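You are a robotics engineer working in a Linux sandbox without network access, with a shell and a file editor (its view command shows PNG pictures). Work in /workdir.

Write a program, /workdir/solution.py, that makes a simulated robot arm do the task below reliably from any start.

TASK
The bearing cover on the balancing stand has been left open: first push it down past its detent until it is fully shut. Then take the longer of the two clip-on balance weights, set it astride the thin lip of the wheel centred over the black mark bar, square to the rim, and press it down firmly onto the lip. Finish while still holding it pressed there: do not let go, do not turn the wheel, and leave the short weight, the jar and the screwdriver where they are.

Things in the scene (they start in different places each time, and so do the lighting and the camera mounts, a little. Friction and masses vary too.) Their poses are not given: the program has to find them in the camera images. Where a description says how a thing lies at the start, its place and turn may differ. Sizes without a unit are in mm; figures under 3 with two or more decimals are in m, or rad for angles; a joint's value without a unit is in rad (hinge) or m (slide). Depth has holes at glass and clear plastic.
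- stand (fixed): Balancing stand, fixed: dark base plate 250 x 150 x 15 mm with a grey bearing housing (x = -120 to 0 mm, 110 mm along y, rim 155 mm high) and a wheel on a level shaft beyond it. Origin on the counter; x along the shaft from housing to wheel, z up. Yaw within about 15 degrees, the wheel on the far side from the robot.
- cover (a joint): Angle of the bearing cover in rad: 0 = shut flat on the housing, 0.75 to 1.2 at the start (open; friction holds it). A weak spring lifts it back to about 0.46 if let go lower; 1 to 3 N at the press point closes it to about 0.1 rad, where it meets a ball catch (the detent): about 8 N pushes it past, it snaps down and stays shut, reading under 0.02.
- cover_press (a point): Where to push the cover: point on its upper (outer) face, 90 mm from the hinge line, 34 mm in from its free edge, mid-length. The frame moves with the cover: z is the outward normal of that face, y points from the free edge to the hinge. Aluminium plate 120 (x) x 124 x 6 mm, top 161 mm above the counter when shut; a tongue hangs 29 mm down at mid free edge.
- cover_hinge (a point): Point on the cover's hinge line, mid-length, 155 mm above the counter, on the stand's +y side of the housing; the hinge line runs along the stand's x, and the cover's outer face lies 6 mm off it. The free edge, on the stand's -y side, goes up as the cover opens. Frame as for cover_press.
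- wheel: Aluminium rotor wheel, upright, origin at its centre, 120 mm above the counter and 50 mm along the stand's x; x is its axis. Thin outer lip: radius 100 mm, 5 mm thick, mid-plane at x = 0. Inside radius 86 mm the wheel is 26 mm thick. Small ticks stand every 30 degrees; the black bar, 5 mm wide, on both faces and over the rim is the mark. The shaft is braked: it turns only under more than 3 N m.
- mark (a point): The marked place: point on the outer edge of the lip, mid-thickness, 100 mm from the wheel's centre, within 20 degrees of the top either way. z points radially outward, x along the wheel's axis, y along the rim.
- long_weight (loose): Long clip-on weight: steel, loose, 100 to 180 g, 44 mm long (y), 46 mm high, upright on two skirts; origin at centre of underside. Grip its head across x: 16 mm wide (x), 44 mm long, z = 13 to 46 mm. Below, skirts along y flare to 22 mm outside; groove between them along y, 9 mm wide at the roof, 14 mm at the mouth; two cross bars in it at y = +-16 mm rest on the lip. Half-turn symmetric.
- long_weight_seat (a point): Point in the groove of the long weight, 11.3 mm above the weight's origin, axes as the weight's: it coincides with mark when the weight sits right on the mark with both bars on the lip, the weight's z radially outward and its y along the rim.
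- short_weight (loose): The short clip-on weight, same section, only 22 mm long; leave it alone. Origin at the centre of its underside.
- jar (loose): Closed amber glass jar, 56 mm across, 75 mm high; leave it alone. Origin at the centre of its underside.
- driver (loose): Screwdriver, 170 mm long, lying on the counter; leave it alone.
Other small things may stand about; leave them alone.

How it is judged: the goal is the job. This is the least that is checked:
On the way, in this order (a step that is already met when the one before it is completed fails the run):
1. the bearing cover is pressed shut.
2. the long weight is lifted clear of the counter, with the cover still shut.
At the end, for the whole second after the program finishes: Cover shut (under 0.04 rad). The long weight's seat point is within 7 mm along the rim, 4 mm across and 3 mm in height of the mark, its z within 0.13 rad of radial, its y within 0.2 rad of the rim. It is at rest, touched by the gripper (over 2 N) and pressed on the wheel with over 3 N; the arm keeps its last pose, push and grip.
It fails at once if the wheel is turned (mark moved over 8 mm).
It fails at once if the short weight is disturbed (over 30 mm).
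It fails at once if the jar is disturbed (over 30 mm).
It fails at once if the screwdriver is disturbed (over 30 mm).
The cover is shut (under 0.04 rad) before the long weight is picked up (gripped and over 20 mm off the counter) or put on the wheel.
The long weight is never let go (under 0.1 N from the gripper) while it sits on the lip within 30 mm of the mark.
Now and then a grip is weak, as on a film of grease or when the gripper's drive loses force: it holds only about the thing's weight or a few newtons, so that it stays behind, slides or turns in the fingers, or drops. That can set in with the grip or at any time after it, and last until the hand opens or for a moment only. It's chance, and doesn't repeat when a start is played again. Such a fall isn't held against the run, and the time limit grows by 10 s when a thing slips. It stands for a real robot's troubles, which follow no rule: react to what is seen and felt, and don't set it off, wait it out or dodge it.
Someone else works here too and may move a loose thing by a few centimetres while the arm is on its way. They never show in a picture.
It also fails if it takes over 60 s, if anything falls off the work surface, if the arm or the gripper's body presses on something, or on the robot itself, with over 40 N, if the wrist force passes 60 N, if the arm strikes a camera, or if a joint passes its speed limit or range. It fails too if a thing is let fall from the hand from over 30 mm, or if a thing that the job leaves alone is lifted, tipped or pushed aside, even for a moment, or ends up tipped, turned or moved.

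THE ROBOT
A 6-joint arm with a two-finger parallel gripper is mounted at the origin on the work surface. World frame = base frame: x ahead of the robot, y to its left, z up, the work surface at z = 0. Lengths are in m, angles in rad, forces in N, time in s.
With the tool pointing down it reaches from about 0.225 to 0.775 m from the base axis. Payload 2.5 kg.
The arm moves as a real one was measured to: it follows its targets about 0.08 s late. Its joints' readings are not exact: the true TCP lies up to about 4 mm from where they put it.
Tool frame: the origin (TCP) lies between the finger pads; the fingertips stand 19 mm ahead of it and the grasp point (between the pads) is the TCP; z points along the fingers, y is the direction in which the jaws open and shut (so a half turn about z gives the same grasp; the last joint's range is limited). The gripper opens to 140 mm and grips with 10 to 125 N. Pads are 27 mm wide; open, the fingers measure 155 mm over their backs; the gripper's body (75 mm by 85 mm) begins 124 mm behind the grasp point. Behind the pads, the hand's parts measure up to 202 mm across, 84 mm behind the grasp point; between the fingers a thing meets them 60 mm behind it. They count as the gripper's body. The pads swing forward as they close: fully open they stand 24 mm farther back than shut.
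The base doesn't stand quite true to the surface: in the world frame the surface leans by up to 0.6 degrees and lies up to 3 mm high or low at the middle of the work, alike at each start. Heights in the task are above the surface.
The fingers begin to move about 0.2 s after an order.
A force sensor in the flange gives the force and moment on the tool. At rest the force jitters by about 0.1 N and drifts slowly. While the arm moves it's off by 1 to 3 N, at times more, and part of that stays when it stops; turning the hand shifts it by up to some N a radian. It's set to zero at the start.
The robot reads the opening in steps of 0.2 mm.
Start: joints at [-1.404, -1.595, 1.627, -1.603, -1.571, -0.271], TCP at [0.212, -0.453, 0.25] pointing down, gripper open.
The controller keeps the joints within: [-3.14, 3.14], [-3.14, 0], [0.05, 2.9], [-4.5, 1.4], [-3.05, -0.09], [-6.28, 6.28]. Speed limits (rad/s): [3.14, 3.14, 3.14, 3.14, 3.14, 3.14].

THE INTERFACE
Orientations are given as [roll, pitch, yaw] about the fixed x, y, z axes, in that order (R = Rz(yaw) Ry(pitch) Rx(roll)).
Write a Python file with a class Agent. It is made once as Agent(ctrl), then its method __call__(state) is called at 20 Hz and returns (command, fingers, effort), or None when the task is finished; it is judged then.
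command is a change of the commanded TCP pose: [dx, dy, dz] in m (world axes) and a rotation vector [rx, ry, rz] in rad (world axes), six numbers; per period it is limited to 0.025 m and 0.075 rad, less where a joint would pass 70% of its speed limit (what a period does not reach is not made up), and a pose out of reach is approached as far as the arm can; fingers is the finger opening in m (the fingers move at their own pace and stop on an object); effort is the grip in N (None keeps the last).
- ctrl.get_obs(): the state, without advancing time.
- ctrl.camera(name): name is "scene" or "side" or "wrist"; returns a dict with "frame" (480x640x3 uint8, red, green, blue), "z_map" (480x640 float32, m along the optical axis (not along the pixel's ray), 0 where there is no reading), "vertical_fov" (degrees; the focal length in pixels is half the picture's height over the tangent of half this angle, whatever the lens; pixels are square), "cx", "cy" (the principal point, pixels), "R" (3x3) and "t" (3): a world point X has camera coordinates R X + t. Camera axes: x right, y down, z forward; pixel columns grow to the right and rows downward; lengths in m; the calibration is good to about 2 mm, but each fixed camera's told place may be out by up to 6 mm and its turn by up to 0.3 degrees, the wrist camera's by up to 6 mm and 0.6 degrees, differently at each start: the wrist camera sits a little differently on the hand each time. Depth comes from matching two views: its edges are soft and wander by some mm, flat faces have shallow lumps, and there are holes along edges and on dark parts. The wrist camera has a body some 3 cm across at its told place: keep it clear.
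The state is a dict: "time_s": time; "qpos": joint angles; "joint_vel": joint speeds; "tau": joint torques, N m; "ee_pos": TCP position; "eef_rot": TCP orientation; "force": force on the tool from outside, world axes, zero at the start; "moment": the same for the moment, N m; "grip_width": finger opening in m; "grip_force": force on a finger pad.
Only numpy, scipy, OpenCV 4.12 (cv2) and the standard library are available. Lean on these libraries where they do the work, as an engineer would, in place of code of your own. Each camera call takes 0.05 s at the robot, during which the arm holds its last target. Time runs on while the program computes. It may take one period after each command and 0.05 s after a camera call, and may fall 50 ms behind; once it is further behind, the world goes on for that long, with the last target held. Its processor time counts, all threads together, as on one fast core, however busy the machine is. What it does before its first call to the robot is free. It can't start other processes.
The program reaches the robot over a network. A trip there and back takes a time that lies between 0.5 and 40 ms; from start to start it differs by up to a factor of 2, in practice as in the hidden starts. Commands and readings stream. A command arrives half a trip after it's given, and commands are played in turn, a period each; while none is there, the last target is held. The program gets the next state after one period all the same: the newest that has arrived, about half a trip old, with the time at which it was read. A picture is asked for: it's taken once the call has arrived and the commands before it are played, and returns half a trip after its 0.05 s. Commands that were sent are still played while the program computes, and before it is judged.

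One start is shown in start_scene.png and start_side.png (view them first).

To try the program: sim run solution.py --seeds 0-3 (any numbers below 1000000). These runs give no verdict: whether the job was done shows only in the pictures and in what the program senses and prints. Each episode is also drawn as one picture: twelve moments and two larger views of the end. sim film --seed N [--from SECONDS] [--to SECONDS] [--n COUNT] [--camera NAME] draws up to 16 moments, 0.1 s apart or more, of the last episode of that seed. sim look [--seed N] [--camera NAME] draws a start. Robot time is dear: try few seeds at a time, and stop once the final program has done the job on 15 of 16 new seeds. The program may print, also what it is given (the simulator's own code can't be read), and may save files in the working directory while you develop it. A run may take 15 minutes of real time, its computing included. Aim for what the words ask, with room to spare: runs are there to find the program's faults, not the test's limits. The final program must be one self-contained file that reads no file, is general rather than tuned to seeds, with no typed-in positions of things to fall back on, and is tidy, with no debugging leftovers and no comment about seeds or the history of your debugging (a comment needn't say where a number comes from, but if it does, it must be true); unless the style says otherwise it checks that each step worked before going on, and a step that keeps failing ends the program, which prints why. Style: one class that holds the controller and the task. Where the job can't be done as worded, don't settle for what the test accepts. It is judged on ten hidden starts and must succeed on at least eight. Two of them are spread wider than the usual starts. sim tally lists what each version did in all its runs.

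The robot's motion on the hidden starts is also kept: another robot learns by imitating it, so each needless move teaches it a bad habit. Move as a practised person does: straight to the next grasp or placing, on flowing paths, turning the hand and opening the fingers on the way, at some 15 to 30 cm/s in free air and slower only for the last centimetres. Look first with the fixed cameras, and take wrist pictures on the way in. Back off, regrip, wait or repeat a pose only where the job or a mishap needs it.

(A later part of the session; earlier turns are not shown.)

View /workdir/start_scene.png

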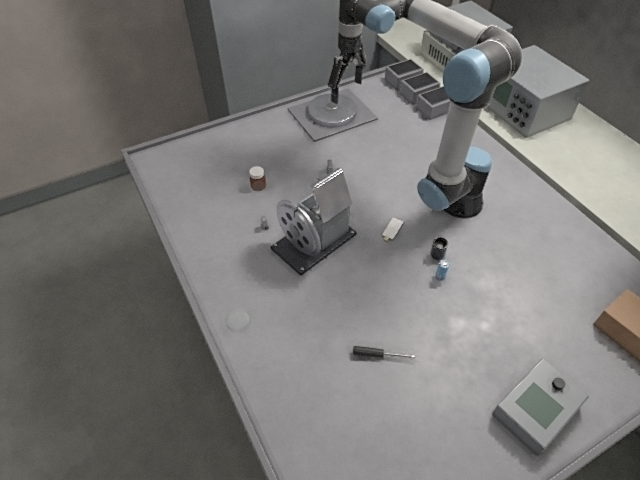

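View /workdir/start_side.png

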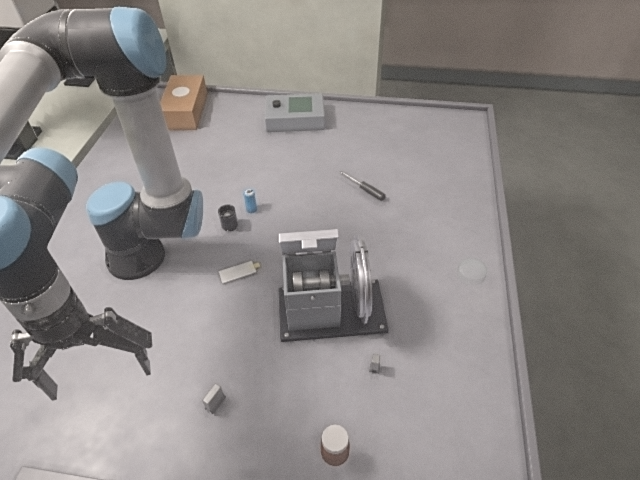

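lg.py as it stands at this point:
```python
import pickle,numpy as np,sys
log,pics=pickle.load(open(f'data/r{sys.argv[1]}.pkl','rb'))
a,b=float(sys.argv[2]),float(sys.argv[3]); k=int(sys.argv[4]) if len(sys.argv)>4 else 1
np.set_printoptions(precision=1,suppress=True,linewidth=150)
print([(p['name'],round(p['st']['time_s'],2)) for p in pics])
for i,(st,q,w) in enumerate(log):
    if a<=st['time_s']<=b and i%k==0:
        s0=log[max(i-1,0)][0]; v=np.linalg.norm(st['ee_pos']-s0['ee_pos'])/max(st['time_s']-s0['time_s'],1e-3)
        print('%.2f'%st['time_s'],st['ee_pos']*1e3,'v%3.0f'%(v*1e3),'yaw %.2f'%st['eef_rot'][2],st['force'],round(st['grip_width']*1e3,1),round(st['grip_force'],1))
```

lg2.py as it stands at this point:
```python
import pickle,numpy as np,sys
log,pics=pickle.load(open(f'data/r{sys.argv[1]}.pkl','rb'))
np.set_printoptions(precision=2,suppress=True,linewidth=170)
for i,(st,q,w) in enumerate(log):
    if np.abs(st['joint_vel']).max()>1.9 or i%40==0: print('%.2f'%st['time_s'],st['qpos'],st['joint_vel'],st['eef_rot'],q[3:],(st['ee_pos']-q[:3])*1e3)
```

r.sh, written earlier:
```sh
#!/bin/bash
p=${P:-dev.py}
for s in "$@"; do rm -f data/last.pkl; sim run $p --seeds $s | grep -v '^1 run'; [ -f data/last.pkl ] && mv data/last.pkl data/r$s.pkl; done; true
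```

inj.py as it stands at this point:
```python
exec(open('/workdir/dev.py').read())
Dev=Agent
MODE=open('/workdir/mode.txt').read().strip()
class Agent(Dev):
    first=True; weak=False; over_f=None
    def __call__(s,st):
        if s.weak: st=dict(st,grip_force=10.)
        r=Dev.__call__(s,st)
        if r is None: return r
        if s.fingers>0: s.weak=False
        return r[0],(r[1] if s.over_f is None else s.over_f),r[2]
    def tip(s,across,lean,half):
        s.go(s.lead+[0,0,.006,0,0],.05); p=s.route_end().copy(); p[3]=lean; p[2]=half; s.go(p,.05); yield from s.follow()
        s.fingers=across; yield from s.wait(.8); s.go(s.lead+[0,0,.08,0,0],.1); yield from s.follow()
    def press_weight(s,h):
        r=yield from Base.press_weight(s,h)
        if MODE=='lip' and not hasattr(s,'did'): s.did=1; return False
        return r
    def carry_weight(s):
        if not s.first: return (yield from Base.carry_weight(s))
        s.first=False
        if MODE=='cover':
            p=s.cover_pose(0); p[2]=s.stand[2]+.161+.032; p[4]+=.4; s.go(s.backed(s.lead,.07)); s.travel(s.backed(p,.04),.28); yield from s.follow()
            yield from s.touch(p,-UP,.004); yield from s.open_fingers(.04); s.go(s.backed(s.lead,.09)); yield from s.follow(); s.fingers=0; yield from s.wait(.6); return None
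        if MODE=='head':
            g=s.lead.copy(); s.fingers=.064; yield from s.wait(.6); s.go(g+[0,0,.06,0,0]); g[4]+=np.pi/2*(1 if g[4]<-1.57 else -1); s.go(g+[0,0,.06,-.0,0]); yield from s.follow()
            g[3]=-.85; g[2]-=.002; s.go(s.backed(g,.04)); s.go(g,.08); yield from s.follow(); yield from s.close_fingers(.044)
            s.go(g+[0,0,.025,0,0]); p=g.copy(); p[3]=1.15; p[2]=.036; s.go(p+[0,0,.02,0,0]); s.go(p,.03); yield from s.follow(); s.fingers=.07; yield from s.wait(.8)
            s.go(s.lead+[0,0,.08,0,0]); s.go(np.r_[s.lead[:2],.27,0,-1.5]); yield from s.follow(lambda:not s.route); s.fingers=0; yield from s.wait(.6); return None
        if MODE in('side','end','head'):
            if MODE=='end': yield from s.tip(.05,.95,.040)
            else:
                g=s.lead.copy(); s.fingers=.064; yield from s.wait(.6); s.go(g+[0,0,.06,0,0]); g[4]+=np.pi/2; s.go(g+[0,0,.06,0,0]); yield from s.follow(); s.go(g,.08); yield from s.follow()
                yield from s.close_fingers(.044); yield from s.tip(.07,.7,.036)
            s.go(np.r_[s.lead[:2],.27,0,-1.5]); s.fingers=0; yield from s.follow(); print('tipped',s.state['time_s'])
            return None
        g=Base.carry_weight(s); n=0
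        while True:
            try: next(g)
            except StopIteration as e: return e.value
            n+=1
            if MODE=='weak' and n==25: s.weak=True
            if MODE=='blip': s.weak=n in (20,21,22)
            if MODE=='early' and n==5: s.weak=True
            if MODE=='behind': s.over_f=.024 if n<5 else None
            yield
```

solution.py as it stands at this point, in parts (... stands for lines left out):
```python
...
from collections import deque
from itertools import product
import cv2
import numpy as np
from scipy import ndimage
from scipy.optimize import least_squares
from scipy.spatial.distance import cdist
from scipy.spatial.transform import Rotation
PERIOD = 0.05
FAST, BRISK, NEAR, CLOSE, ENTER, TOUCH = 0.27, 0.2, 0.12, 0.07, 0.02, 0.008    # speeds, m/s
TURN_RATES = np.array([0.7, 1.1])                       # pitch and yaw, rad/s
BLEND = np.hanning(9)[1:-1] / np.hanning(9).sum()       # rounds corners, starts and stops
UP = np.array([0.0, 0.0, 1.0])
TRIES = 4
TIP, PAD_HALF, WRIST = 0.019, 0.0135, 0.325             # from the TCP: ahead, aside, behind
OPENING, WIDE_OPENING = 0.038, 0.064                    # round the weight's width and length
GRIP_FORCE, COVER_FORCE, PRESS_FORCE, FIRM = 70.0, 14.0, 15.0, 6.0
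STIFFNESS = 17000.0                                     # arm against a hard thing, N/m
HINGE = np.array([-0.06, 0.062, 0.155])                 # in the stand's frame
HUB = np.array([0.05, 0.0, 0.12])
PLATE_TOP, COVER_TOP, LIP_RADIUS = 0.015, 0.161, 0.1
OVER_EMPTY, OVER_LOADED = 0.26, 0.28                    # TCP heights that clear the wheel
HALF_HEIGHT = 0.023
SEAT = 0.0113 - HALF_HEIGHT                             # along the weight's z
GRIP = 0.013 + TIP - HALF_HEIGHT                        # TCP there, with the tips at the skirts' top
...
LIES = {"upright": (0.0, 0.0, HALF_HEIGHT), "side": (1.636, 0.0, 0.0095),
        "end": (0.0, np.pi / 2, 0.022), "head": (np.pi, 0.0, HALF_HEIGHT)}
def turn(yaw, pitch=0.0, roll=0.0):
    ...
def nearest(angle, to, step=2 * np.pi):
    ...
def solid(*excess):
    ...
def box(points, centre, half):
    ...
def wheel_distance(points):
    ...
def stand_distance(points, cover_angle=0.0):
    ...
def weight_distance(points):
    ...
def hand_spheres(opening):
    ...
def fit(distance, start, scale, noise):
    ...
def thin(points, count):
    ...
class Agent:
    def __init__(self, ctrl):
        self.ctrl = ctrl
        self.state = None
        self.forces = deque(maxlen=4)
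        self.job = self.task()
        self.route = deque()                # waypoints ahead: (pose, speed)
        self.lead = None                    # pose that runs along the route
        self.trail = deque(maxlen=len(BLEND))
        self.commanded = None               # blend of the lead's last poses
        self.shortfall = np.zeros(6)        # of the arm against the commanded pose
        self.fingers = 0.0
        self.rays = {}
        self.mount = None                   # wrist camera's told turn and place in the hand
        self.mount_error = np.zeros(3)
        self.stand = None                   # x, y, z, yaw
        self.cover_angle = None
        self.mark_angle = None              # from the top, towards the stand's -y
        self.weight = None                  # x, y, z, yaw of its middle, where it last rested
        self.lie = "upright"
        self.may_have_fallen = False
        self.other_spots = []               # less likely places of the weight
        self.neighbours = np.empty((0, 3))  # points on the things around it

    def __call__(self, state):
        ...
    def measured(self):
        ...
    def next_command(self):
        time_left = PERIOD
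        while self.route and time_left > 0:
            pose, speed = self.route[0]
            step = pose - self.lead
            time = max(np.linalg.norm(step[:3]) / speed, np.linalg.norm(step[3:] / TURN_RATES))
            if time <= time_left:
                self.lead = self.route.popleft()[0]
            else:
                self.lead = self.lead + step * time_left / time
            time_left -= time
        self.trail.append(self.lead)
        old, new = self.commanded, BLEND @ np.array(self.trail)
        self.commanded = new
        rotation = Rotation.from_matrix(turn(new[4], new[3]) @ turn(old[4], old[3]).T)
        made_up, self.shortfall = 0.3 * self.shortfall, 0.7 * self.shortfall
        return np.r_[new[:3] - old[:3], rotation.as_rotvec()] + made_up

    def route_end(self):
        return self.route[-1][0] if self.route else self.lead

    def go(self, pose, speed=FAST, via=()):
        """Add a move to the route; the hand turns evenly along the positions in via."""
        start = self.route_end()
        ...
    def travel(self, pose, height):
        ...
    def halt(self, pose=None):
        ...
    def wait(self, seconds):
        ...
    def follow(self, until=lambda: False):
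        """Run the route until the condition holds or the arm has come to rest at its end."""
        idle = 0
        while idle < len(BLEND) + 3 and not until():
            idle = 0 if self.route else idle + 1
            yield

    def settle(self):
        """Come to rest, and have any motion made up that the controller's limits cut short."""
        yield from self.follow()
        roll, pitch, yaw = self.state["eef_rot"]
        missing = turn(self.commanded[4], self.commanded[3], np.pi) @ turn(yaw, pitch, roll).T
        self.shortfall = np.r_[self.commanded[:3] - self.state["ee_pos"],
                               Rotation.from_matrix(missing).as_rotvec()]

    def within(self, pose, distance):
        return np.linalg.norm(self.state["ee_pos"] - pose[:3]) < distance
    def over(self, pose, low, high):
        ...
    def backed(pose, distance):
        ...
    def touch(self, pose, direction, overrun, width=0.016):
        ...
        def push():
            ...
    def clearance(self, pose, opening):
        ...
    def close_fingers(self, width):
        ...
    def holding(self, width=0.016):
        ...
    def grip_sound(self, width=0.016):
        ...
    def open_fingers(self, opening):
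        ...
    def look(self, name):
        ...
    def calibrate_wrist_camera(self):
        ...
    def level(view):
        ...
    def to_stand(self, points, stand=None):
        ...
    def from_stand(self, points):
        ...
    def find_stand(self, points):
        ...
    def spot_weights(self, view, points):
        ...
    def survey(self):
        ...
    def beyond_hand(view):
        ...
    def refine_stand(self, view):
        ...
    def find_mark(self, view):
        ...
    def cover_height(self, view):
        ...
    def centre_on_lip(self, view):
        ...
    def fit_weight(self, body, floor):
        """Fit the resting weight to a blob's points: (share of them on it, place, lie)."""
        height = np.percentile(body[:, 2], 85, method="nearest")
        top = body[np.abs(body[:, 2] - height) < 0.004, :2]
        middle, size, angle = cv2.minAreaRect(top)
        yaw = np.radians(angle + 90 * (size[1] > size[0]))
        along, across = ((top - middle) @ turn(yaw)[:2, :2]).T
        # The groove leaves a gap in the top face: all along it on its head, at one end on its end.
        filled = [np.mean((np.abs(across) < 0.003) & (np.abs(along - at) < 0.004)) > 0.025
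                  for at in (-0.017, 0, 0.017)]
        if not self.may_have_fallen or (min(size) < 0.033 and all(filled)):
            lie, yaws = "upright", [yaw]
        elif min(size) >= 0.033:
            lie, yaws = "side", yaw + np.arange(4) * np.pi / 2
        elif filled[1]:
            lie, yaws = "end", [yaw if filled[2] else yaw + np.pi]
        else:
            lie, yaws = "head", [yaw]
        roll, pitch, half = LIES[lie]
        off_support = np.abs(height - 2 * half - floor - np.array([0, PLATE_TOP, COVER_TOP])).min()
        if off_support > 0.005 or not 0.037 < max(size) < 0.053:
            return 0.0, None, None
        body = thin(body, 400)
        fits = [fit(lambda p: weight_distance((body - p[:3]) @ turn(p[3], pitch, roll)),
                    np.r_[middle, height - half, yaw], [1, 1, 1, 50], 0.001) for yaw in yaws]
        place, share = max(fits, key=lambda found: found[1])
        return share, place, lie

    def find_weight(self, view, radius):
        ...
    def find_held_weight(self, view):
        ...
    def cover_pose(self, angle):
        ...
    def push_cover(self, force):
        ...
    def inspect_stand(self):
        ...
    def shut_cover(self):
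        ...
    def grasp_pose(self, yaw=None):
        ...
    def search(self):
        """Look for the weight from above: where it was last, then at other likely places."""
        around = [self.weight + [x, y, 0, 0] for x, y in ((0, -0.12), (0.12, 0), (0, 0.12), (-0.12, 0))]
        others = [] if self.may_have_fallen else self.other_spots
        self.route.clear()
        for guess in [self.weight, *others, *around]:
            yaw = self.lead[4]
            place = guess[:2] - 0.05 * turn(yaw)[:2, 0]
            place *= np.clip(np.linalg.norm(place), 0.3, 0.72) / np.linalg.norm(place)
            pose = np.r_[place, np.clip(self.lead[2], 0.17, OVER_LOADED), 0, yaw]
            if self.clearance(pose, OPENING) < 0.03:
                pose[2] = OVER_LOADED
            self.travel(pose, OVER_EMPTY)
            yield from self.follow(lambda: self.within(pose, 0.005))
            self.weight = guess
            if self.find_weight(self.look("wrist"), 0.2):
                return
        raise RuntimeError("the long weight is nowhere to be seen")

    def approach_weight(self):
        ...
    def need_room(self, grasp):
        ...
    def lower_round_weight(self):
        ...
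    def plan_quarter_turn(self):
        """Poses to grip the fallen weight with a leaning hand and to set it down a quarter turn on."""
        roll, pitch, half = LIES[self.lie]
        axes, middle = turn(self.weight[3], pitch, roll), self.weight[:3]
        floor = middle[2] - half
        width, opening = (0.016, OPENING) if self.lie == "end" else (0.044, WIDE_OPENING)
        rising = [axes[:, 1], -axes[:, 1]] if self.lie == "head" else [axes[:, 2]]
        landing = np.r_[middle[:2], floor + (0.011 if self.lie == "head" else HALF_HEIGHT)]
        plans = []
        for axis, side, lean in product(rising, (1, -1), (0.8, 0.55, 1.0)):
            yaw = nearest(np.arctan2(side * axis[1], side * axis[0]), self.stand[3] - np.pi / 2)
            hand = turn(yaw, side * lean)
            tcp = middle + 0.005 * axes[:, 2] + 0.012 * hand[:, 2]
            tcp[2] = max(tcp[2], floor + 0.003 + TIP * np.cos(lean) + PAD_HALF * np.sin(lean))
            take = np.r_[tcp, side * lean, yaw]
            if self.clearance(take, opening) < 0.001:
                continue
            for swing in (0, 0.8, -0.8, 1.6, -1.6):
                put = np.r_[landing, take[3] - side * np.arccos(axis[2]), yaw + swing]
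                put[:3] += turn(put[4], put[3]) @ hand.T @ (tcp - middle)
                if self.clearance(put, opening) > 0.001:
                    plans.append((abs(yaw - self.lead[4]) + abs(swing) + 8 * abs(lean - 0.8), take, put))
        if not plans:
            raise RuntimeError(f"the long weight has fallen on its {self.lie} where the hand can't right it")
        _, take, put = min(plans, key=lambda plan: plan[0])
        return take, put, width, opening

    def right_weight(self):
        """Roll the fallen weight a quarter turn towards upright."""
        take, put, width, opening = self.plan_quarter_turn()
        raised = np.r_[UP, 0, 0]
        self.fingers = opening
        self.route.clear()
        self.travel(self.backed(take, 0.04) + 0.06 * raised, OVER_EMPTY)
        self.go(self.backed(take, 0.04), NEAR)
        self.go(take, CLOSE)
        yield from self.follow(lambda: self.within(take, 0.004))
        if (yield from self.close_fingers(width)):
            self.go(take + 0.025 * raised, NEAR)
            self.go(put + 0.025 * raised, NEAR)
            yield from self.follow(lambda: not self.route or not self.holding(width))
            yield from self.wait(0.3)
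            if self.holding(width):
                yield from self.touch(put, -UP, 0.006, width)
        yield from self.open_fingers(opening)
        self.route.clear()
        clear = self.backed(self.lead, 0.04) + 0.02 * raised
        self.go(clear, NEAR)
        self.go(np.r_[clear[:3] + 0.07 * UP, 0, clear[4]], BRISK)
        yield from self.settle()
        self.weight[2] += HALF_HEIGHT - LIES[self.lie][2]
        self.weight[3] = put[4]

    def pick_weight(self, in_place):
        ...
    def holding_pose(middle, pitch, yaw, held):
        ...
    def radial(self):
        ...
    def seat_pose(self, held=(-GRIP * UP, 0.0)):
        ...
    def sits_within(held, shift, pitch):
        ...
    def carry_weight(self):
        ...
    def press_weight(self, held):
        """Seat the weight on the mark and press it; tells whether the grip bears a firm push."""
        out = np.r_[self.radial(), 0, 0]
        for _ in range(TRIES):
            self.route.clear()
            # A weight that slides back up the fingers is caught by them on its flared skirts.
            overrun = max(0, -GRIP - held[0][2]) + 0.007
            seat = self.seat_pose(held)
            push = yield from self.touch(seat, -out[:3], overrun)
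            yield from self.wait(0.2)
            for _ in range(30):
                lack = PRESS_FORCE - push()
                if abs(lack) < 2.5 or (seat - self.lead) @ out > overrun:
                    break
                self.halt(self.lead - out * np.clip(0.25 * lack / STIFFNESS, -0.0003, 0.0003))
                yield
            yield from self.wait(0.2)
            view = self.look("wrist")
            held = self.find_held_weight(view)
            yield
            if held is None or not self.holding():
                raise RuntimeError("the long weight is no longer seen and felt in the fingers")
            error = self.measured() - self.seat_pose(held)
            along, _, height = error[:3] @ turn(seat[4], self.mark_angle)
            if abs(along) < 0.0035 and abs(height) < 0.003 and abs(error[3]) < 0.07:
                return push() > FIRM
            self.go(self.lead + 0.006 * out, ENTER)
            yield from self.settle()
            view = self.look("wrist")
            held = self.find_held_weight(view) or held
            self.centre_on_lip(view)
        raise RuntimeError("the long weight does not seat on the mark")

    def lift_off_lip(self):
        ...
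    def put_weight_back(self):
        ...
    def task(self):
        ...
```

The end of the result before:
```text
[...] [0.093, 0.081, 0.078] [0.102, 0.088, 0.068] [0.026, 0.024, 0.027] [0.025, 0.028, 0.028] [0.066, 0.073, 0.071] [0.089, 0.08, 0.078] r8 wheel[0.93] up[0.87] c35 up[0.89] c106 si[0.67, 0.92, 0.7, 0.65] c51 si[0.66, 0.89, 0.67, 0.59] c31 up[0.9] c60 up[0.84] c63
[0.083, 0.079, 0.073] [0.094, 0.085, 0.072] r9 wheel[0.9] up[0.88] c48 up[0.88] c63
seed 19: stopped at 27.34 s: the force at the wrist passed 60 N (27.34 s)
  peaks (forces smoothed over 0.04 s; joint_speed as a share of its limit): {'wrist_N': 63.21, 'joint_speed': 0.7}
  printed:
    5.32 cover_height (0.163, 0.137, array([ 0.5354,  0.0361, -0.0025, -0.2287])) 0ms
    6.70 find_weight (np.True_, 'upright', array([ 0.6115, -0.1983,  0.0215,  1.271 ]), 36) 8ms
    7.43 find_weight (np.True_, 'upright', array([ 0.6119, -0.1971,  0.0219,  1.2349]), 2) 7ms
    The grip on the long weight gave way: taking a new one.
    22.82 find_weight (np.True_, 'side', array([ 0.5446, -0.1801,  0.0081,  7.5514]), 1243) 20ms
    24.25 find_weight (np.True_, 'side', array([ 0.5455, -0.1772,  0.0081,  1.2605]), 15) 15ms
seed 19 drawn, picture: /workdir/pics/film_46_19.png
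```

```bash
cd /workdir; python3 lg.py 19 24 28 2; python3 lg2.py 19 | tail -32; sim film --seed 19 --from 19.5 --to 27.3 --n 12 --camera side
```

```text
[('wrist', 0.0), ('side', 0.0), ('scene', 0.0), ('wrist', 5.32), ('wrist', 6.7), ('wrist', 7.43), ('wrist', 22.82), ('wrist', 24.25)]
24.05 [ 478.8 -159.1   94.8] v 34 yaw -1.87 [ 1.   0.2 -1.1] 38.0 0.0
24.15 [ 478.9 -159.1   93.8] v  4 yaw -1.87 [ 0.9 -0.1 -1. ] 38.0 0.0
24.25 [ 478.9 -159.1   93.8] v  1 yaw -1.87 [ 0.9  0.2 -0.7] 38.0 0.0
24.43 [ 479.  -159.1   93.8] v  1 yaw -1.87 [ 1.2  0.3 -0.6] 38.0 0.0
24.53 [ 479.3 -159.1   93.8] v  5 yaw -1.86 [ 1.2  0.7 -1. ] 38.0 0.0
24.63 [ 480.5 -159.3   94. ] v 15 yaw -1.81 [ 0.9  0.9 -1. ] 54.1 0.0
24.73 [ 482.4 -159.8   94.2] v 22 yaw -1.74 [ 0.9 -0.5 -0.4] 63.9 0.0
24.83 [ 484.6 -160.5   94.5] v 24 yaw -1.65 [ 0.2 -0.2 -0.7] 63.9 0.0
24.93 [ 486.9 -161.1   94.8] v 24 yaw -1.57 [0.2 0.6 0.9] 63.9 0.0
25.03 [ 489.2 -161.7   95.1] v 24 yaw -1.48 [-0.5  0.2  0.5] 63.9 0.0
25.13 [ 491.4 -162.3   95.4] v 24 yaw -1.40 [ 0.6  0.2 -0.8] 63.9 0.0
25.23 [ 493.7 -162.8   95.7] v 24 yaw -1.31 [ 1.2  0.3 -1. ] 63.9 0.0
25.33 [ 496.  -163.4   96. ] v 24 yaw -1.23 [ 0.   0.4 -0.5] 63.9 0.0
25.43 [ 498.2 -163.9   96.3] v 23 yaw -1.14 [-0.6  0.6 -1.3] 63.9 0.0
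25.53 [ 500.5 -164.5   96.6] v 23 yaw -1.06 [-0.5 -0.1 -0.6] 63.9 0.0
25.63 [ 502.8 -165.1   96.9] v 24 yaw -0.97 [-0.6 -0.6 -1. ] 63.9 0.0
25.73 [ 505.  -165.6   97.2] v 23 yaw -0.88 [0.1 0.5 0.3] 63.9 0.0
25.83 [ 507.3 -166.2   97.4] v 23 yaw -0.80 [-0.2 -0.7  0.2] 63.9 0.0
25.93 [ 509.5 -166.7   97.7] v 24 yaw -0.71 [-1.2  1.  -0.7] 63.9 0.0
26.03 [ 511.8 -167.3   98. ] v 23 yaw -0.63 [-0.1  1.1  0. ] 63.9 0.0
26.13 [ 514.1 -167.8   98.3] v 23 yaw -0.54 [-0.9  0.8 -0.2] 63.9 0.0
26.23 [ 516.3 -168.4   98.5] v 23 yaw -0.46 [0.2 0.1 0.2] 63.9 0.0
26.33 [ 518.5 -168.8   97.5] v 27 yaw -0.38 [-0.3  0.5  0.5] 63.9 0.0
26.43 [ 520.  -168.9   92.5] v 65 yaw -0.33 [ 0.2  0.9 -0.2] 63.9 0.0
26.53 [ 520.3 -169.    82.8] v106 yaw -0.31 [ 0.2 -0.2  0.7] 63.9 0.0
26.63 [ 520.2 -169.1   71.2] v118 yaw -0.31 [-0.1 -0.2  0.7] 63.9 0.0
26.73 [ 520.1 -169.2   59.3] v119 yaw -0.31 [ 0.7 -0.   1.1] 63.9 0.0
26.83 [ 519.6 -169.1   47.9] v110 yaw -0.31 [-0.3  0.8 -0.4] 63.9 0.0
26.93 [ 517.5 -168.4   38.9] v 87 yaw -0.31 [-0.5  0.4 -0.2] 63.9 0.0
27.03 [ 513.7 -167.1   32.7] v 72 yaw -0.31 [ 0.1 -0.5  0.1] 63.9 0.0
27.13 [ 509.  -165.6   27.7] v 69 yaw -0.31 [-1.  -0.  -0.3] 63.9 0.0
27.23 [ 504.3 -164.1   22.9] v 70 yaw -0.31 [-0.   0.   0.8] 63.9 0.0
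0.00 [-1.4  -1.59  1.63 -1.6  -1.57 -0.27] [ 0.  0.  0. -0.  0.  0.] [ 3.14 -0.   -1.13] [-0.   -1.13] [-0.24 -0.43 -0.06]
2.22 [-0.4  -1.74  1.62 -1.45 -1.57  1.31] [ 0.64  0.27 -0.3   0.03 -0.    0.96] [-3.14 -0.   -1.71] [-0.   -1.76] [-18.46 -34.17  -4.29]
4.22 [-0.22 -1.64  1.83 -1.77 -1.57  1.59] [-0.    0.01  0.03 -0.03 -0.   -0.  ] [-3.14 -0.   -1.8 ] [ 0.  -1.8] [ 0.09 -0.24  2.04]
6.30 [-0.45 -1.36  1.41 -1.62 -1.57  1.29] [-0.18  0.38 -0.02 -0.34 -0.   -0.26] [-3.14 -0.   -1.74] [ 0.   -1.73] [-15.29  23.96  26.57]
8.47 [-0.52 -1.12  1.62 -2.07 -1.57  1.39] [-0.    0.01  0.01 -0.03  0.   -0.  ] [ 3.14  0.   -1.91] [ 0.   -1.91] [-0.11  0.06  0.26]
10.47 [-0.52 -1.18  1.54 -1.94 -1.57  0.52] [-0.   -0.   -0.    0.    0.   -1.09] [ 3.14 -0.   -1.05] [ 0.   -0.89] [0. 0. 0.]
12.47 [-0.6  -1.38  2.21 -2.95 -1.43 -0.23] [-0.13  0.07  0.69 -1.44  0.23 -0.02] [-3.14 -0.56 -0.34] [-0.67 -0.34] [ 3.67 -1.34  4.14]
14.47 [-0.63 -1.24  2.32 -3.4  -1.37 -0.21] [ 0.11 -0.43 -0.4   1.44 -0.2  -0.04] [-3.14 -0.77 -0.34] [-0.67 -0.34] [ 0.   -0.08 -1.65]
16.47 [-0.48 -0.6   0.66 -1.01 -1.65 -0.12] [ 0.03  0.89 -1.49  1.3  -0.06  0.09] [-3.14  0.63 -0.34] [ 0.73 -0.34] [ 0.31 -0.15 -0.04]
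16.57 [-0.48 -0.5   0.5  -0.87 -1.66 -0.11] [ 0.03  1.09 -1.9   1.5  -0.06  0.08] [-3.14  0.7  -0.34] [ 0.8  -0.34] [ 0.5  -0.24  0.12]
16.62 [-0.47 -0.44  0.4  -0.8  -1.66 -0.1 ] [ 0.02  1.18 -2.1   1.54 -0.05  0.07] [-3.14  0.73 -0.34] [ 0.84 -0.34] [ 0.74 -0.36  0.14]
16.67 [-0.47 -0.39  0.29 -0.72 -1.66 -0.1 ] [ 0.01  1.17 -2.17  1.44 -0.03  0.05] [-3.14  0.76 -0.34] [ 0.87 -0.34] [ 1.38 -0.69  0.  ]
16.72 [-0.47 -0.33  0.18 -0.65 -1.67 -0.1 ] [ 0.01  1.12 -2.08  1.41 -0.04  0.05] [-3.14  0.78 -0.34] [ 0.91 -0.34] [ 0.94 -0.72 -0.09]
18.47 [-0.48 -0.2   0.15 -0.45 -1.69 -0.07] [ 0. -0.  0.  0. -0.  0.] [-3.14  1.08 -0.34] [ 1.15 -0.34] [-59.42  18.87 -12.1 ]
20.47 [-0.63 -1.03  1.08 -1.13 -1.44  0.25] [-0.06 -0.62  0.66 -0.69  0.1   0.55] [ 3.14  0.51 -0.91] [ 0.5  -0.99] [-65.68  20.78 -24.67]
22.47 [-0.46 -1.6   1.63 -1.64 -1.64  1.04] [ 0.14 -0.42  0.4   0.02 -0.    0.14] [-3.14 -0.08 -1.5 ] [ 0.  -1.5] [-52.73   7.79 -13.15]
24.63 [-0.56 -1.49  1.94 -2.03 -1.62  1.26] [-0.2   0.02 -0.06  0.11  0.32 -0.83] [ 3.14 -0.05 -1.81] [ 0.09 -1.7 ] [-68.65  21.9  -13.73]
26.63 [-0.49 -0.81  1.04 -1.09 -1.69 -0.14] [-0.    0.07  0.18 -0.25 -0.   -0.  ] [-3.14  0.72 -0.31] [ 0.8  -0.31] [-65.55  20.98   3.91]
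picture: /workdir/pics/part_1_19.png
```

```bash
cd /workdir; cat > e9.py <<'E'
exec(open('ed.py').read())
rep("        self.shortfall = np.zeros(6) ","        self.sent = deque(maxlen=8)         # the last commanded poses\n        self.shortfall = np.zeros(6) ")
rep('''        made_up, self.shortfall =''','''        self.sent.append(new)
        gaps = np.linalg.norm(np.array(self.sent)[:, :3] - self.state["ee_pos"], axis=1)
        if gaps.min() > 0.015 and np.linalg.norm(self.shortfall) < 3e-4:
            self.make_up(self.sent[gaps.argmin()])
        made_up, self.shortfall =''')
repfn('settle','''
    def settle(self):
        yield from self.follow()
        self.make_up(self.commanded)
''')
rep('''    def route_end''','''    def make_up(self, pose):
        """The arm should be at this pose: send again what the controller's limits cut short."""
        roll, pitch, yaw = self.state["eef_rot"]
        missing = Rotation.from_matrix(turn(pose[4], pose[3], np.pi) @ turn(yaw, pitch, roll).T)
        self.shortfall = np.r_[pose[:3] - self.state["ee_pos"], missing.as_rotvec()]

    def route_end''')
rep('''        self.travel(self.backed(take, 0.04) + 0.06 * raised, OVER_EMPTY)
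        self.go(self.backed(take, 0.04), NEAR)
''','''        self.travel(take + 0.08 * raised, OVER_EMPTY)
        self.go(take + 0.03 * raised, NEAR)
''')
rep('''        clear = self.backed(self.lead, 0.04) + 0.02 * raised
        self.go(clear, NEAR)
        self.go(np.r_[clear[:3] + 0.07 * UP, 0, clear[4]], BRISK)
''','''        clear = self.lead + 0.055 * raised
        self.go(clear, NEAR)
        self.go(np.r_[clear[:3] + 0.07 * UP, 0, clear[4]], BRISK)
''')
rep("        elif filled[1]:\n","        elif filled[1]:\n")
save()
s=open('inj.py').read()
s=s.replace("g[3]=-.85; g[2]-=.002","sg=1 if np.cos(g[4])>0 else -1; g[3]=1.0*sg*SG; g[2]-=.002").replace("p[3]=1.15; p[2]=.036","p[3]=-1.2*sg*SG; p[2]=.040").replace("Dev=Agent","Dev=Agent; SG=1")
open('inj.py','w').write(s)
E
python3 e9.py; P=inj.py ./r.sh 1
```

```text
seed 1: ran (49.03 s)
  peaks (forces smoothed over 0.04 s; joint_speed as a share of its limit): {'wrist_N': 21.18, 'joint_speed': 0.7}
  printed:
    5.26 cover_height (0.1629, -0.045, array([ 0.5632,  0.0391, -0.0003,  0.2282])) 4ms
    6.93 find_weight (np.True_, 'upright', array([ 0.3938, -0.3626,  0.0225,  0.6382]), 8) 4ms
    7.67 find_weight (np.True_, 'upright', array([ 0.3929, -0.3624,  0.0226,  0.6465]), 7) 8ms
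    The grip on the long weight gave way: taking a new one.
    23.14 find_weight (np.True_, 'side', array([ 0.4048, -0.3733,  0.0091,  3.534 ]), 489) 16ms
    24.62 find_weight (np.True_, 'side', array([ 0.4054, -0.3731,  0.0088,  3.5676]), 18) 16ms
    30.75 find_weight (np.True_, 'side', array([ 0.4087, -0.3718,  0.0089,  3.6   ]), 12) 20ms
    39.77 find_weight (np.True_, 'upright', array([ 0.4083, -0.3737,  0.0226,  0.4388]), 11) 8ms
    41.40 find_weight (np.True_, 'upright', array([ 0.4088, -0.373 ,  0.0226,  0.4824]), 2) 8ms
    43.23 find_held_weight (array([-0.3255,  0.    , -8.7181]), -0.016, 'grip', 69, 'F', array([-9.7,  0.8, -2.2]), 'err', array([ 363.3, -293.3, -174.6])) 4ms
    45.31 find_held_weight (array([-0.6383,  0.    , -8.8242]), -0.013, 'grip', 69, 'F', array([ 0.7,  1.1, -1.9]), 'err', array([ 12.4, -10.3,  42.9])) 8ms
    47.43 find_held_weight (array([-0.6933,  0.    , -8.7901]), -0.01, 'grip', 70, 'F', array([-3.2, -0.1, 11.1]), 'err', array([0.1, 0.2, 0.1])) 4ms
    The cover is shut and the long weight is held pressed on the mark.
seed 1 drawn, picture: /workdir/pics/film_47_1.png
```

```bash
cd /workdir; python3 lg.py 1 24.5 40 3; sim film --seed 1 --from 25.5 --to 31 --n 12 --camera wrist
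```

```text
[('wrist', 0.0), ('side', 0.0), ('scene', 0.0), ('wrist', 5.26), ('wrist', 6.93), ('wrist', 7.67), ('wrist', 23.14), ('wrist', 24.62), ('wrist', 30.75), ('wrist', 39.77), ('wrist', 41.4), ('wrist', 43.23), ('wrist', 45.31), ('wrist', 47.43), ('wrist', 47.56), ('side', 47.56)]
24.52 [ 410.9 -373.3  166.6] v118 yaw -2.65 [-6.3  1.  -1.3] 38.0 0.0
24.75 [ 411.3 -377.3  144.6] v 82 yaw -2.75 [-7.9  1.9 -1.3] 38.0 0.0
24.90 [ 411.6 -377.5  133.5] v 94 yaw -2.76 [-7.1  1.6 -1.6] 38.0 0.0
25.05 [ 411.4 -376.8  126. ] v 27 yaw -2.84 [-8.7  1.6 -0.9] 63.5 0.0
25.20 [ 410.9 -375.9  124.8] v  9 yaw -2.97 [-8.9  2.4 -0.6] 63.9 0.0
25.35 [ 410.4 -375.   123.9] v  9 yaw -3.09 [-9.7  3.  -1.9] 63.9 0.0
25.50 [ 410.  -373.9  122.9] v 10 yaw 3.06 [-9.9  3.6 -2.8] 63.9 0.0
25.65 [ 409.6 -372.9  122. ] v 10 yaw 2.93 [-10.3   4.8  -2.7] 63.9 0.0
25.80 [ 409.2 -371.9  121.1] v 10 yaw 2.81 [-10.6   5.7  -3.1] 63.9 0.0
25.95 [ 408.8 -370.8  120.1] v 10 yaw 2.68 [-9.2  6.9 -2.5] 63.9 0.0
26.10 [ 408.3 -369.8  119.1] v 10 yaw 2.55 [-8.9  7.5 -4. ] 63.9 0.0
26.25 [ 407.9 -368.7  118.1] v 10 yaw 2.42 [-8.3  7.7 -4.7] 63.9 0.0
26.40 [ 407.5 -367.7  117.1] v 10 yaw 2.30 [-9.2  8.6 -5.3] 63.9 0.0
26.55 [ 407.  -366.7  116.2] v 10 yaw 2.17 [-8.6  9.  -5.4] 63.9 0.0
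26.70 [ 406.9 -365.5  113.8] v 29 yaw 2.05 [-7.9 10.9 -5.1] 63.9 0.0
26.85 [ 406.9 -364.8  102.6] v 98 yaw 2.00 [-7.6 10.6 -5.2] 63.9 0.0
27.00 [ 406.7 -365.    85.3] v119 yaw 2.00 [-6.8 10.7 -5.2] 63.9 0.0
27.15 [ 406.6 -365.    68.5] v104 yaw 2.00 [-7.   9.4 -6.1] 63.9 0.0
27.30 [ 406.6 -365.    55.9] v 75 yaw 2.00 [-7.2 10.4 -5.9] 63.9 0.0
27.45 [ 406.6 -365.    45.4] v 69 yaw 2.00 [-6.9 10.6 -6.7] 63.9 0.0
27.60 [ 406.5 -365.    37.3] v 42 yaw 2.00 [-6.8 10.4 -5.9] 63.9 0.0
27.75 [ 406.5 -365.    35.2] v  4 yaw 2.00 [-7.  10.6 -5.3] 63.9 0.0
27.90 [ 406.6 -365.    35.2] v  1 yaw 2.00 [-7.  10.4 -5.4] 63.9 0.0
28.05 [ 406.6 -365.    35.3] v  0 yaw 2.00 [-6.7 10.7 -5.3] 63.9 0.0
28.20 [ 406.5 -365.1   35.3] v  3 yaw 2.00 [-6.1 10.  -5.3] 47.8 0.0
28.35 [ 406.7 -365.2   35.7] v  0 yaw 2.00 [-7.  11.1 -2.2] 37.7 68.7
28.50 [ 406.6 -365.1   35.5] v  3 yaw 2.00 [-6.5 10.7 -6.7] 41.9 17.9
28.65 [ 406.6 -365.    35.3] v  0 yaw 2.00 [-7.2 10.4 -5.8] 63.9 0.0
28.80 [ 406.5 -365.    36.9] v 23 yaw 2.00 [-6.8 10.6 -6.2] 63.9 0.0
28.95 [ 406.5 -365.    48. ] v 99 yaw 2.00 [-7.1 10.6 -6.5] 63.9 0.0
29.10 [ 406.6 -365.1   65.8] v121 yaw 2.00 [-6.7 10.7 -7.1] 63.9 0.0
29.25 [ 406.6 -365.    82.8] v106 yaw 2.00 [-8.1 11.2 -6.7] 63.9 0.0
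29.40 [ 406.7 -365.1   95.2] v 73 yaw 2.00 [-7.6 11.9 -6.5] 63.9 0.0
29.55 [ 406.9 -365.3  105.2] v 64 yaw 2.00 [-6.7 10.9 -5. ] 63.9 0.0
29.70 [ 406.8 -365.3  114.5] v 62 yaw 2.00 [-6.6 10.7 -4.8] 63.9 0.0
29.85 [ 406.8 -365.3  123.7] v 61 yaw 2.00 [-6.4 10.5 -3.4] 63.9 0.0
30.00 [ 406.7 -365.2  132.8] v 60 yaw 2.00 [-6.3 10.6 -3. ] 63.9 0.0
30.15 [ 406.7 -365.2  142.1] v 61 yaw 2.00 [-7.4 10.3 -1.7] 63.9 0.0
30.30 [ 406.7 -365.2  151.3] v 61 yaw 2.00 [-6.5 10.3 -0.9] 63.9 0.0
30.45 [ 406.7 -365.5  158.5] v 37 yaw 2.00 [-5.4  9.5 -0.5] 63.9 0.0
30.60 [ 406.6 -365.3  160.2] v  3 yaw 2.00 [-6.2  9.9 -0.9] 63.9 0.0
30.75 [ 406.6 -365.1  160.2] v  1 yaw 2.00 [-6.8 10.  -0.9] 63.9 0.0
30.98 [ 404.5 -363.6  157.1] v 53 yaw 2.00 [-5.7  8.6 -0.4] 63.9 0.0
31.12 [ 401.8 -362.1  150. ] v 49 yaw 2.00 [-6.2  8.2 -0.4] 63.9 0.0
31.27 [ 401.  -361.1  142.9] v 46 yaw 2.00 [-6.2  9.   0.4] 63.9 0.0
31.43 [ 401.  -360.6  136.6] v 41 yaw 2.01 [-7.3  9.7  0.2] 63.9 0.0
31.57 [ 401.3 -360.4  130.5] v 40 yaw 2.01 [-7.2 10.4 -2.1] 63.9 0.0
31.73 [ 401.6 -360.3  124.5] v 40 yaw 2.02 [-8.1  9.9 -1.8] 63.9 0.0
31.88 [ 402.  -360.1  118.5] v 41 yaw 2.02 [-7.8 10.7 -3. ] 63.9 0.0
32.02 [ 402.5 -360.   112.7] v 39 yaw 2.02 [-7.7 10.2 -4.5] 63.9 0.0
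32.17 [ 402.7 -359.7  105.2] v 61 yaw 2.03 [-7.5 10.2 -5.3] 63.9 0.0
32.33 [ 402.7 -359.4   91.3] v106 yaw 2.03 [-8.1 10.9 -5.2] 63.9 0.0
32.48 [ 402.7 -359.6   73.9] v118 yaw 2.03 [-7.8 10.5 -5.2] 63.9 0.0
32.62 [ 402.6 -359.5   57.4] v102 yaw 2.03 [-7.3 10.4 -5.3] 63.9 0.0
32.77 [ 402.6 -359.5   45.2] v 74 yaw 2.03 [-8.1 11.1 -5.2] 63.9 0.0
32.92 [ 402.7 -359.5   34.8] v 68 yaw 2.03 [-7.  10.5 -4.7] 63.9 0.0
33.08 [ 402.6 -359.5   27. ] v 39 yaw 2.03 [-8.  10.1 -5.4] 63.9 0.0
33.23 [ 402.6 -359.5   25.3] v  3 yaw 2.03 [-7.7 10.1 -4.8] 63.9 0.0
33.38 [ 402.8 -359.7   25.7] v  9 yaw 2.03 [-7.7 10.3 -2.5] 40.0 71.5
33.52 [ 402.7 -359.6   25.9] v  5 yaw 2.03 [-7.8 10.6 -7.1] 40.0 71.4
33.67 [ 402.5 -359.3   32.8] v 73 yaw 2.03 [-6.8 11.4 -7.3] 40.0 71.4
33.83 [ 402.7 -359.7   45.4] v 73 yaw 2.03 [-7.  11.3 -6.6] 40.0 71.3
33.98 [ 403.6 -361.2   50.1] v 21 yaw 2.03 [-6.8  9.6 -7. ] 40.0 71.3
34.12 [ 404.5 -363.1   51.2] v 15 yaw 2.03 [-7.3 10.  -6. ] 40.0 71.3
34.27 [ 405.4 -364.9   51.9] v 14 yaw 2.03 [-8.2 10.1 -4.2] 40.0 71.3
34.42 [ 406.2 -366.6   52.5] v 13 yaw 2.03 [-7.2 10.  -4.8] 40.0 71.3
34.58 [ 407.1 -368.4   53.2] v 14 yaw 2.03 [-7.4 10.  -2.4] 40.0 71.3
34.73 [ 407.9 -370.2   53.8] v 14 yaw 2.03 [-7.2  9.4 -3.1] 40.0 71.3
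34.88 [ 408.8 -372.    54.5] v 14 yaw 2.03 [-6.2  9.  -2.5] 40.0 71.3
35.02 [ 409.7 -373.7   55.1] v 14 yaw 2.03 [-7.4  8.1 -1.5] 40.0 71.3
35.17 [ 410.5 -375.5   55.7] v 14 yaw 2.03 [-6.5  8.1 -0.8] 40.0 71.3
35.33 [ 411.4 -377.3   56.4] v 14 yaw 2.03 [-5.6  7.9 -0.5] 40.0 71.3
35.48 [ 412.3 -379.1   57. ] v 14 yaw 2.03 [-5.8  8.1  1. ] 40.0 71.3
35.62 [ 413.2 -380.9   57.6] v 14 yaw 2.03 [-5.6  6.8  0.6] 40.0 71.3
35.77 [ 414.1 -382.7   58.3] v 14 yaw 2.03 [-5.4  6.9  0.9] 40.0 71.3
35.92 [ 415.  -384.5   58.9] v 14 yaw 2.03 [-5.5  6.2  2.1] 40.0 71.3
36.08 [ 415.8 -386.3   59.3] v 13 yaw 2.03 [-4.3  5.1  0.7] 40.0 71.3
36.23 [ 416.2 -387.3   59.2] v  4 yaw 2.03 [-4.7  4.7  0.3] 40.0 71.3
36.38 [ 416.3 -387.3   59.2] v  2 yaw 2.03 [-5.   5.   1.8] 40.0 71.3
36.52 [ 416.4 -387.3   55.3] v 41 yaw 2.03 [-4.6  4.9  0.9] 40.0 71.3
36.67 [ 416.3 -387.2   48.6] v 39 yaw 2.03 [-4.7  4.2  1.3] 40.0 71.3
36.83 [ 416.3 -387.2   44.8] v 21 yaw 2.03 [-4.8  4.4  0.8] 40.0 71.3
36.98 [ 416.3 -387.3   41.8] v 20 yaw 2.03 [-4.8  4.4  1.9] 40.0 71.3
37.12 [ 416.3 -387.2   39. ] v 18 yaw 2.03 [-4.6  4.6  0.9] 40.0 71.3
37.27 [ 416.3 -387.2   37.7] v  2 yaw 2.03 [-3.3  2.7 14. ] 40.0 72.2
37.42 [ 416.3 -387.2   37.7] v  0 yaw 2.03 [-3.4  3.1 14. ] 40.0 72.2
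37.58 [ 416.3 -387.2   36.9] v  4 yaw 2.03 [-4.5  4.7  2.5] 63.7 0.0
37.73 [ 416.3 -387.2   37.3] v  8 yaw 2.03 [-4.6  5.   2.3] 63.9 0.0
37.88 [ 416.2 -387.1   44.8] v 76 yaw 2.03 [-4.5  4.5  2.2] 63.9 0.0
38.02 [ 416.3 -387.2   61.4] v119 yaw 2.03 [-5.2  4.4  2.6] 63.9 0.0
38.17 [ 416.3 -387.3   79.1] v115 yaw 2.03 [-4.6  4.6  3.1] 63.9 0.0
38.33 [ 416.4 -387.5   93.1] v 81 yaw 2.03 [-4.7  3.6  2.9] 63.9 0.0
38.48 [ 416.4 -387.4  103.1] v 63 yaw 2.03 [-4.9  6.   2.8] 63.9 0.0
38.62 [ 416.4 -387.3  112.2] v 59 yaw 2.03 [-4.2  6.1  2.1] 63.9 0.0
38.77 [ 416.4 -387.3  121. ] v 59 yaw 2.03 [-5.5  7.   2.7] 63.9 0.0
38.92 [ 416.4 -387.3  129.8] v 59 yaw 2.03 [-6.   7.6  1.1] 63.9 0.0
39.08 [ 416.4 -387.3  138.5] v 58 yaw 2.03 [-6.7  8.6  1.1] 63.9 0.0
39.23 [ 416.4 -387.3  147.3] v 59 yaw 2.03 [-6.5  9.3  1.3] 63.9 0.0
39.38 [ 416.4 -387.2  155.9] v 55 yaw 2.03 [-6.8 10.1  0.5] 63.9 0.0
39.52 [ 416.3 -387.   161.3] v 23 yaw 2.03 [-7.  10.   0.2] 63.9 0.0
39.67 [ 416.3 -387.1  162. ] v  2 yaw 2.03 [-6.7  9.5  0.2] 63.9 0.0
39.90 [ 416.3 -387.2  161.8] v  0 yaw 2.03 [-6.8  9.3 -0.1] 63.9 0.0
picture: /workdir/pics/part_2_1.png
```

```bash
cd /workdir; cat > e10.py <<'E'
exec(open('ed.py').read())
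rep("            yield from self.follow(lambda: self.within(pose, 0.005))\n","            yield from self.settle()\n")
rep('else (0.044, WIDE_OPENING)','else (0.042, WIDE_OPENING)')
rep('width, opening = (0.016, OPENING) if','width, opening = (0.016, OPENING) if')
save()
s=open('inj.py').read()
s=s.replace("    def press_weight(s,h):","""    def right_weight(s):
        if MODE=='flip' and not hasattr(s,'did'): s.did=1; s.weight[3]+=np.pi
        yield from Base.right_weight(s)
    def push_cover(s,f):
        if MODE=='soft' and not hasattr(s,'did'): s.did=1; f=5
        return (yield from Base.push_cover(s,f))
    def press_weight(s,h):""").replace("MODE in('side','end','head')","MODE in('side','end','flip')")
open('inj.py','w').write(s)
E
python3 e10.py; echo flip > mode.txt; P=inj.py ./r.sh 1;  echo soft > mode.txt; P=inj.py ./r.sh 20
```

```text
seed 1: ran (59.35 s)
  peaks (forces smoothed over 0.04 s; joint_speed as a share of its limit): {'wrist_N': 24.85, 'joint_speed': 0.58}
  printed:
    5.26 cover_height (0.1629, -0.045, array([ 0.5632,  0.0391, -0.0003,  0.2282])) 0ms
    6.93 find_weight (np.True_, 'upright', array([ 0.3938, -0.3626,  0.0225,  0.6382]), 8) 8ms
    7.67 find_weight (np.True_, 'upright', array([ 0.3929, -0.3624,  0.0226,  0.6465]), 7) 8ms
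    tipped 18.6417
    The grip on the long weight gave way: taking a new one.
    19.39 find_weight (np.True_, 'side', array([ 0.3911, -0.3626,  0.0087,  6.9053]), 648) 16ms
    20.57 find_weight (np.True_, 'side', array([ 0.3926, -0.3623,  0.0089,  0.6636]), 14) 12ms
    30.10 find_weight (np.True_, 'head', array([ 0.3903, -0.3617,  0.0229,  0.6904]), 14) 8ms
    38.98 find_weight (np.True_, 'side', array([ 0.3882, -0.3599,  0.009 ,  0.7163]), 12) 16ms
    48.15 find_weight (np.True_, 'upright', array([ 0.3855, -0.3583,  0.0226,  0.7494]), 10) 4ms
    49.77 find_weight (np.True_, 'upright', array([ 0.3858, -0.3575,  0.0227,  0.7613]), 4) 4ms
    51.61 find_held_weight (array([ 0.0629,  0.    , -8.8606]), 0.003, 'grip', 69, 'F', array([-0.1,  9.5, -1.2]), 'err', array([ 343.8, -312.3, -173.9])) 4ms
    55.48 find_held_weight (array([ 0.5643,  0.    , -8.8982]), 0.008, 'grip', 69, 'F', array([-1. , -0.1, -1.5]), 'err', array([ 11.8, -10. ,  43.8])) 4ms
    57.76 find_held_weight (array([-0.0202,  0.    , -8.8645]), 0.007, 'grip', 70, 'F', array([-3.1,  0.8, 11.5]), 'err', array([-0.4,  0.3,  0.2])) 4ms
    The cover is shut and the long weight is held pressed on the mark.
seed 1 drawn, picture: /workdir/pics/film_48_1.png
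seed 20: ran (17.37 s)
  peaks (forces smoothed over 0.04 s; joint_speed as a share of its limit): {'wrist_N': 27.68, 'joint_speed': 0.5}; upsets: ['long_weight was moved 26 mm at 1.5 s']
  printed:
    4.48 cover_height (0.2043, -0.293, array([ 0.6065, -0.0145,  0.0017,  0.0138])) 4ms
    7.78 cover_height (0.1628, -0.293, array([ 0.6066, -0.0145,  0.0017,  0.013 ])) 0ms
    9.01 find_weight (np.True_, 'upright', array([ 0.4082, -0.1785,  0.0229,  2.8649]), 26) 7ms
    9.84 find_weight (np.True_, 'upright', array([ 0.4084, -0.1785,  0.0224,  2.9074]), 8) 8ms
    11.62 find_held_weight (array([ 0.7182,  0.    , -9.1521]), 0.016, 'grip', 69, 'F', array([-4.2, -3.3, -0.9]), 'err', array([ 144. , -250.3, -204.7])) 8ms
    13.51 find_held_weight (array([ 0.6067,  0.    , -9.1569]), 0.02, 'grip', 69, 'F', array([ 3.1,  2. , -2.2]), 'err', array([ 10.9, -12.4,  41.6])) 4ms
    15.74 find_held_weight (array([ 0.955 ,  0.    , -9.1942]), 0.018, 'grip', 70, 'F', array([0.1, 4.8, 9.3]), 'err', array([ 0.4,  0.2, -0. ])) 8ms
    The cover is shut and the long weight is held pressed on the mark.
seed 20 drawn, picture: /workdir/pics/film_49_20.png
```

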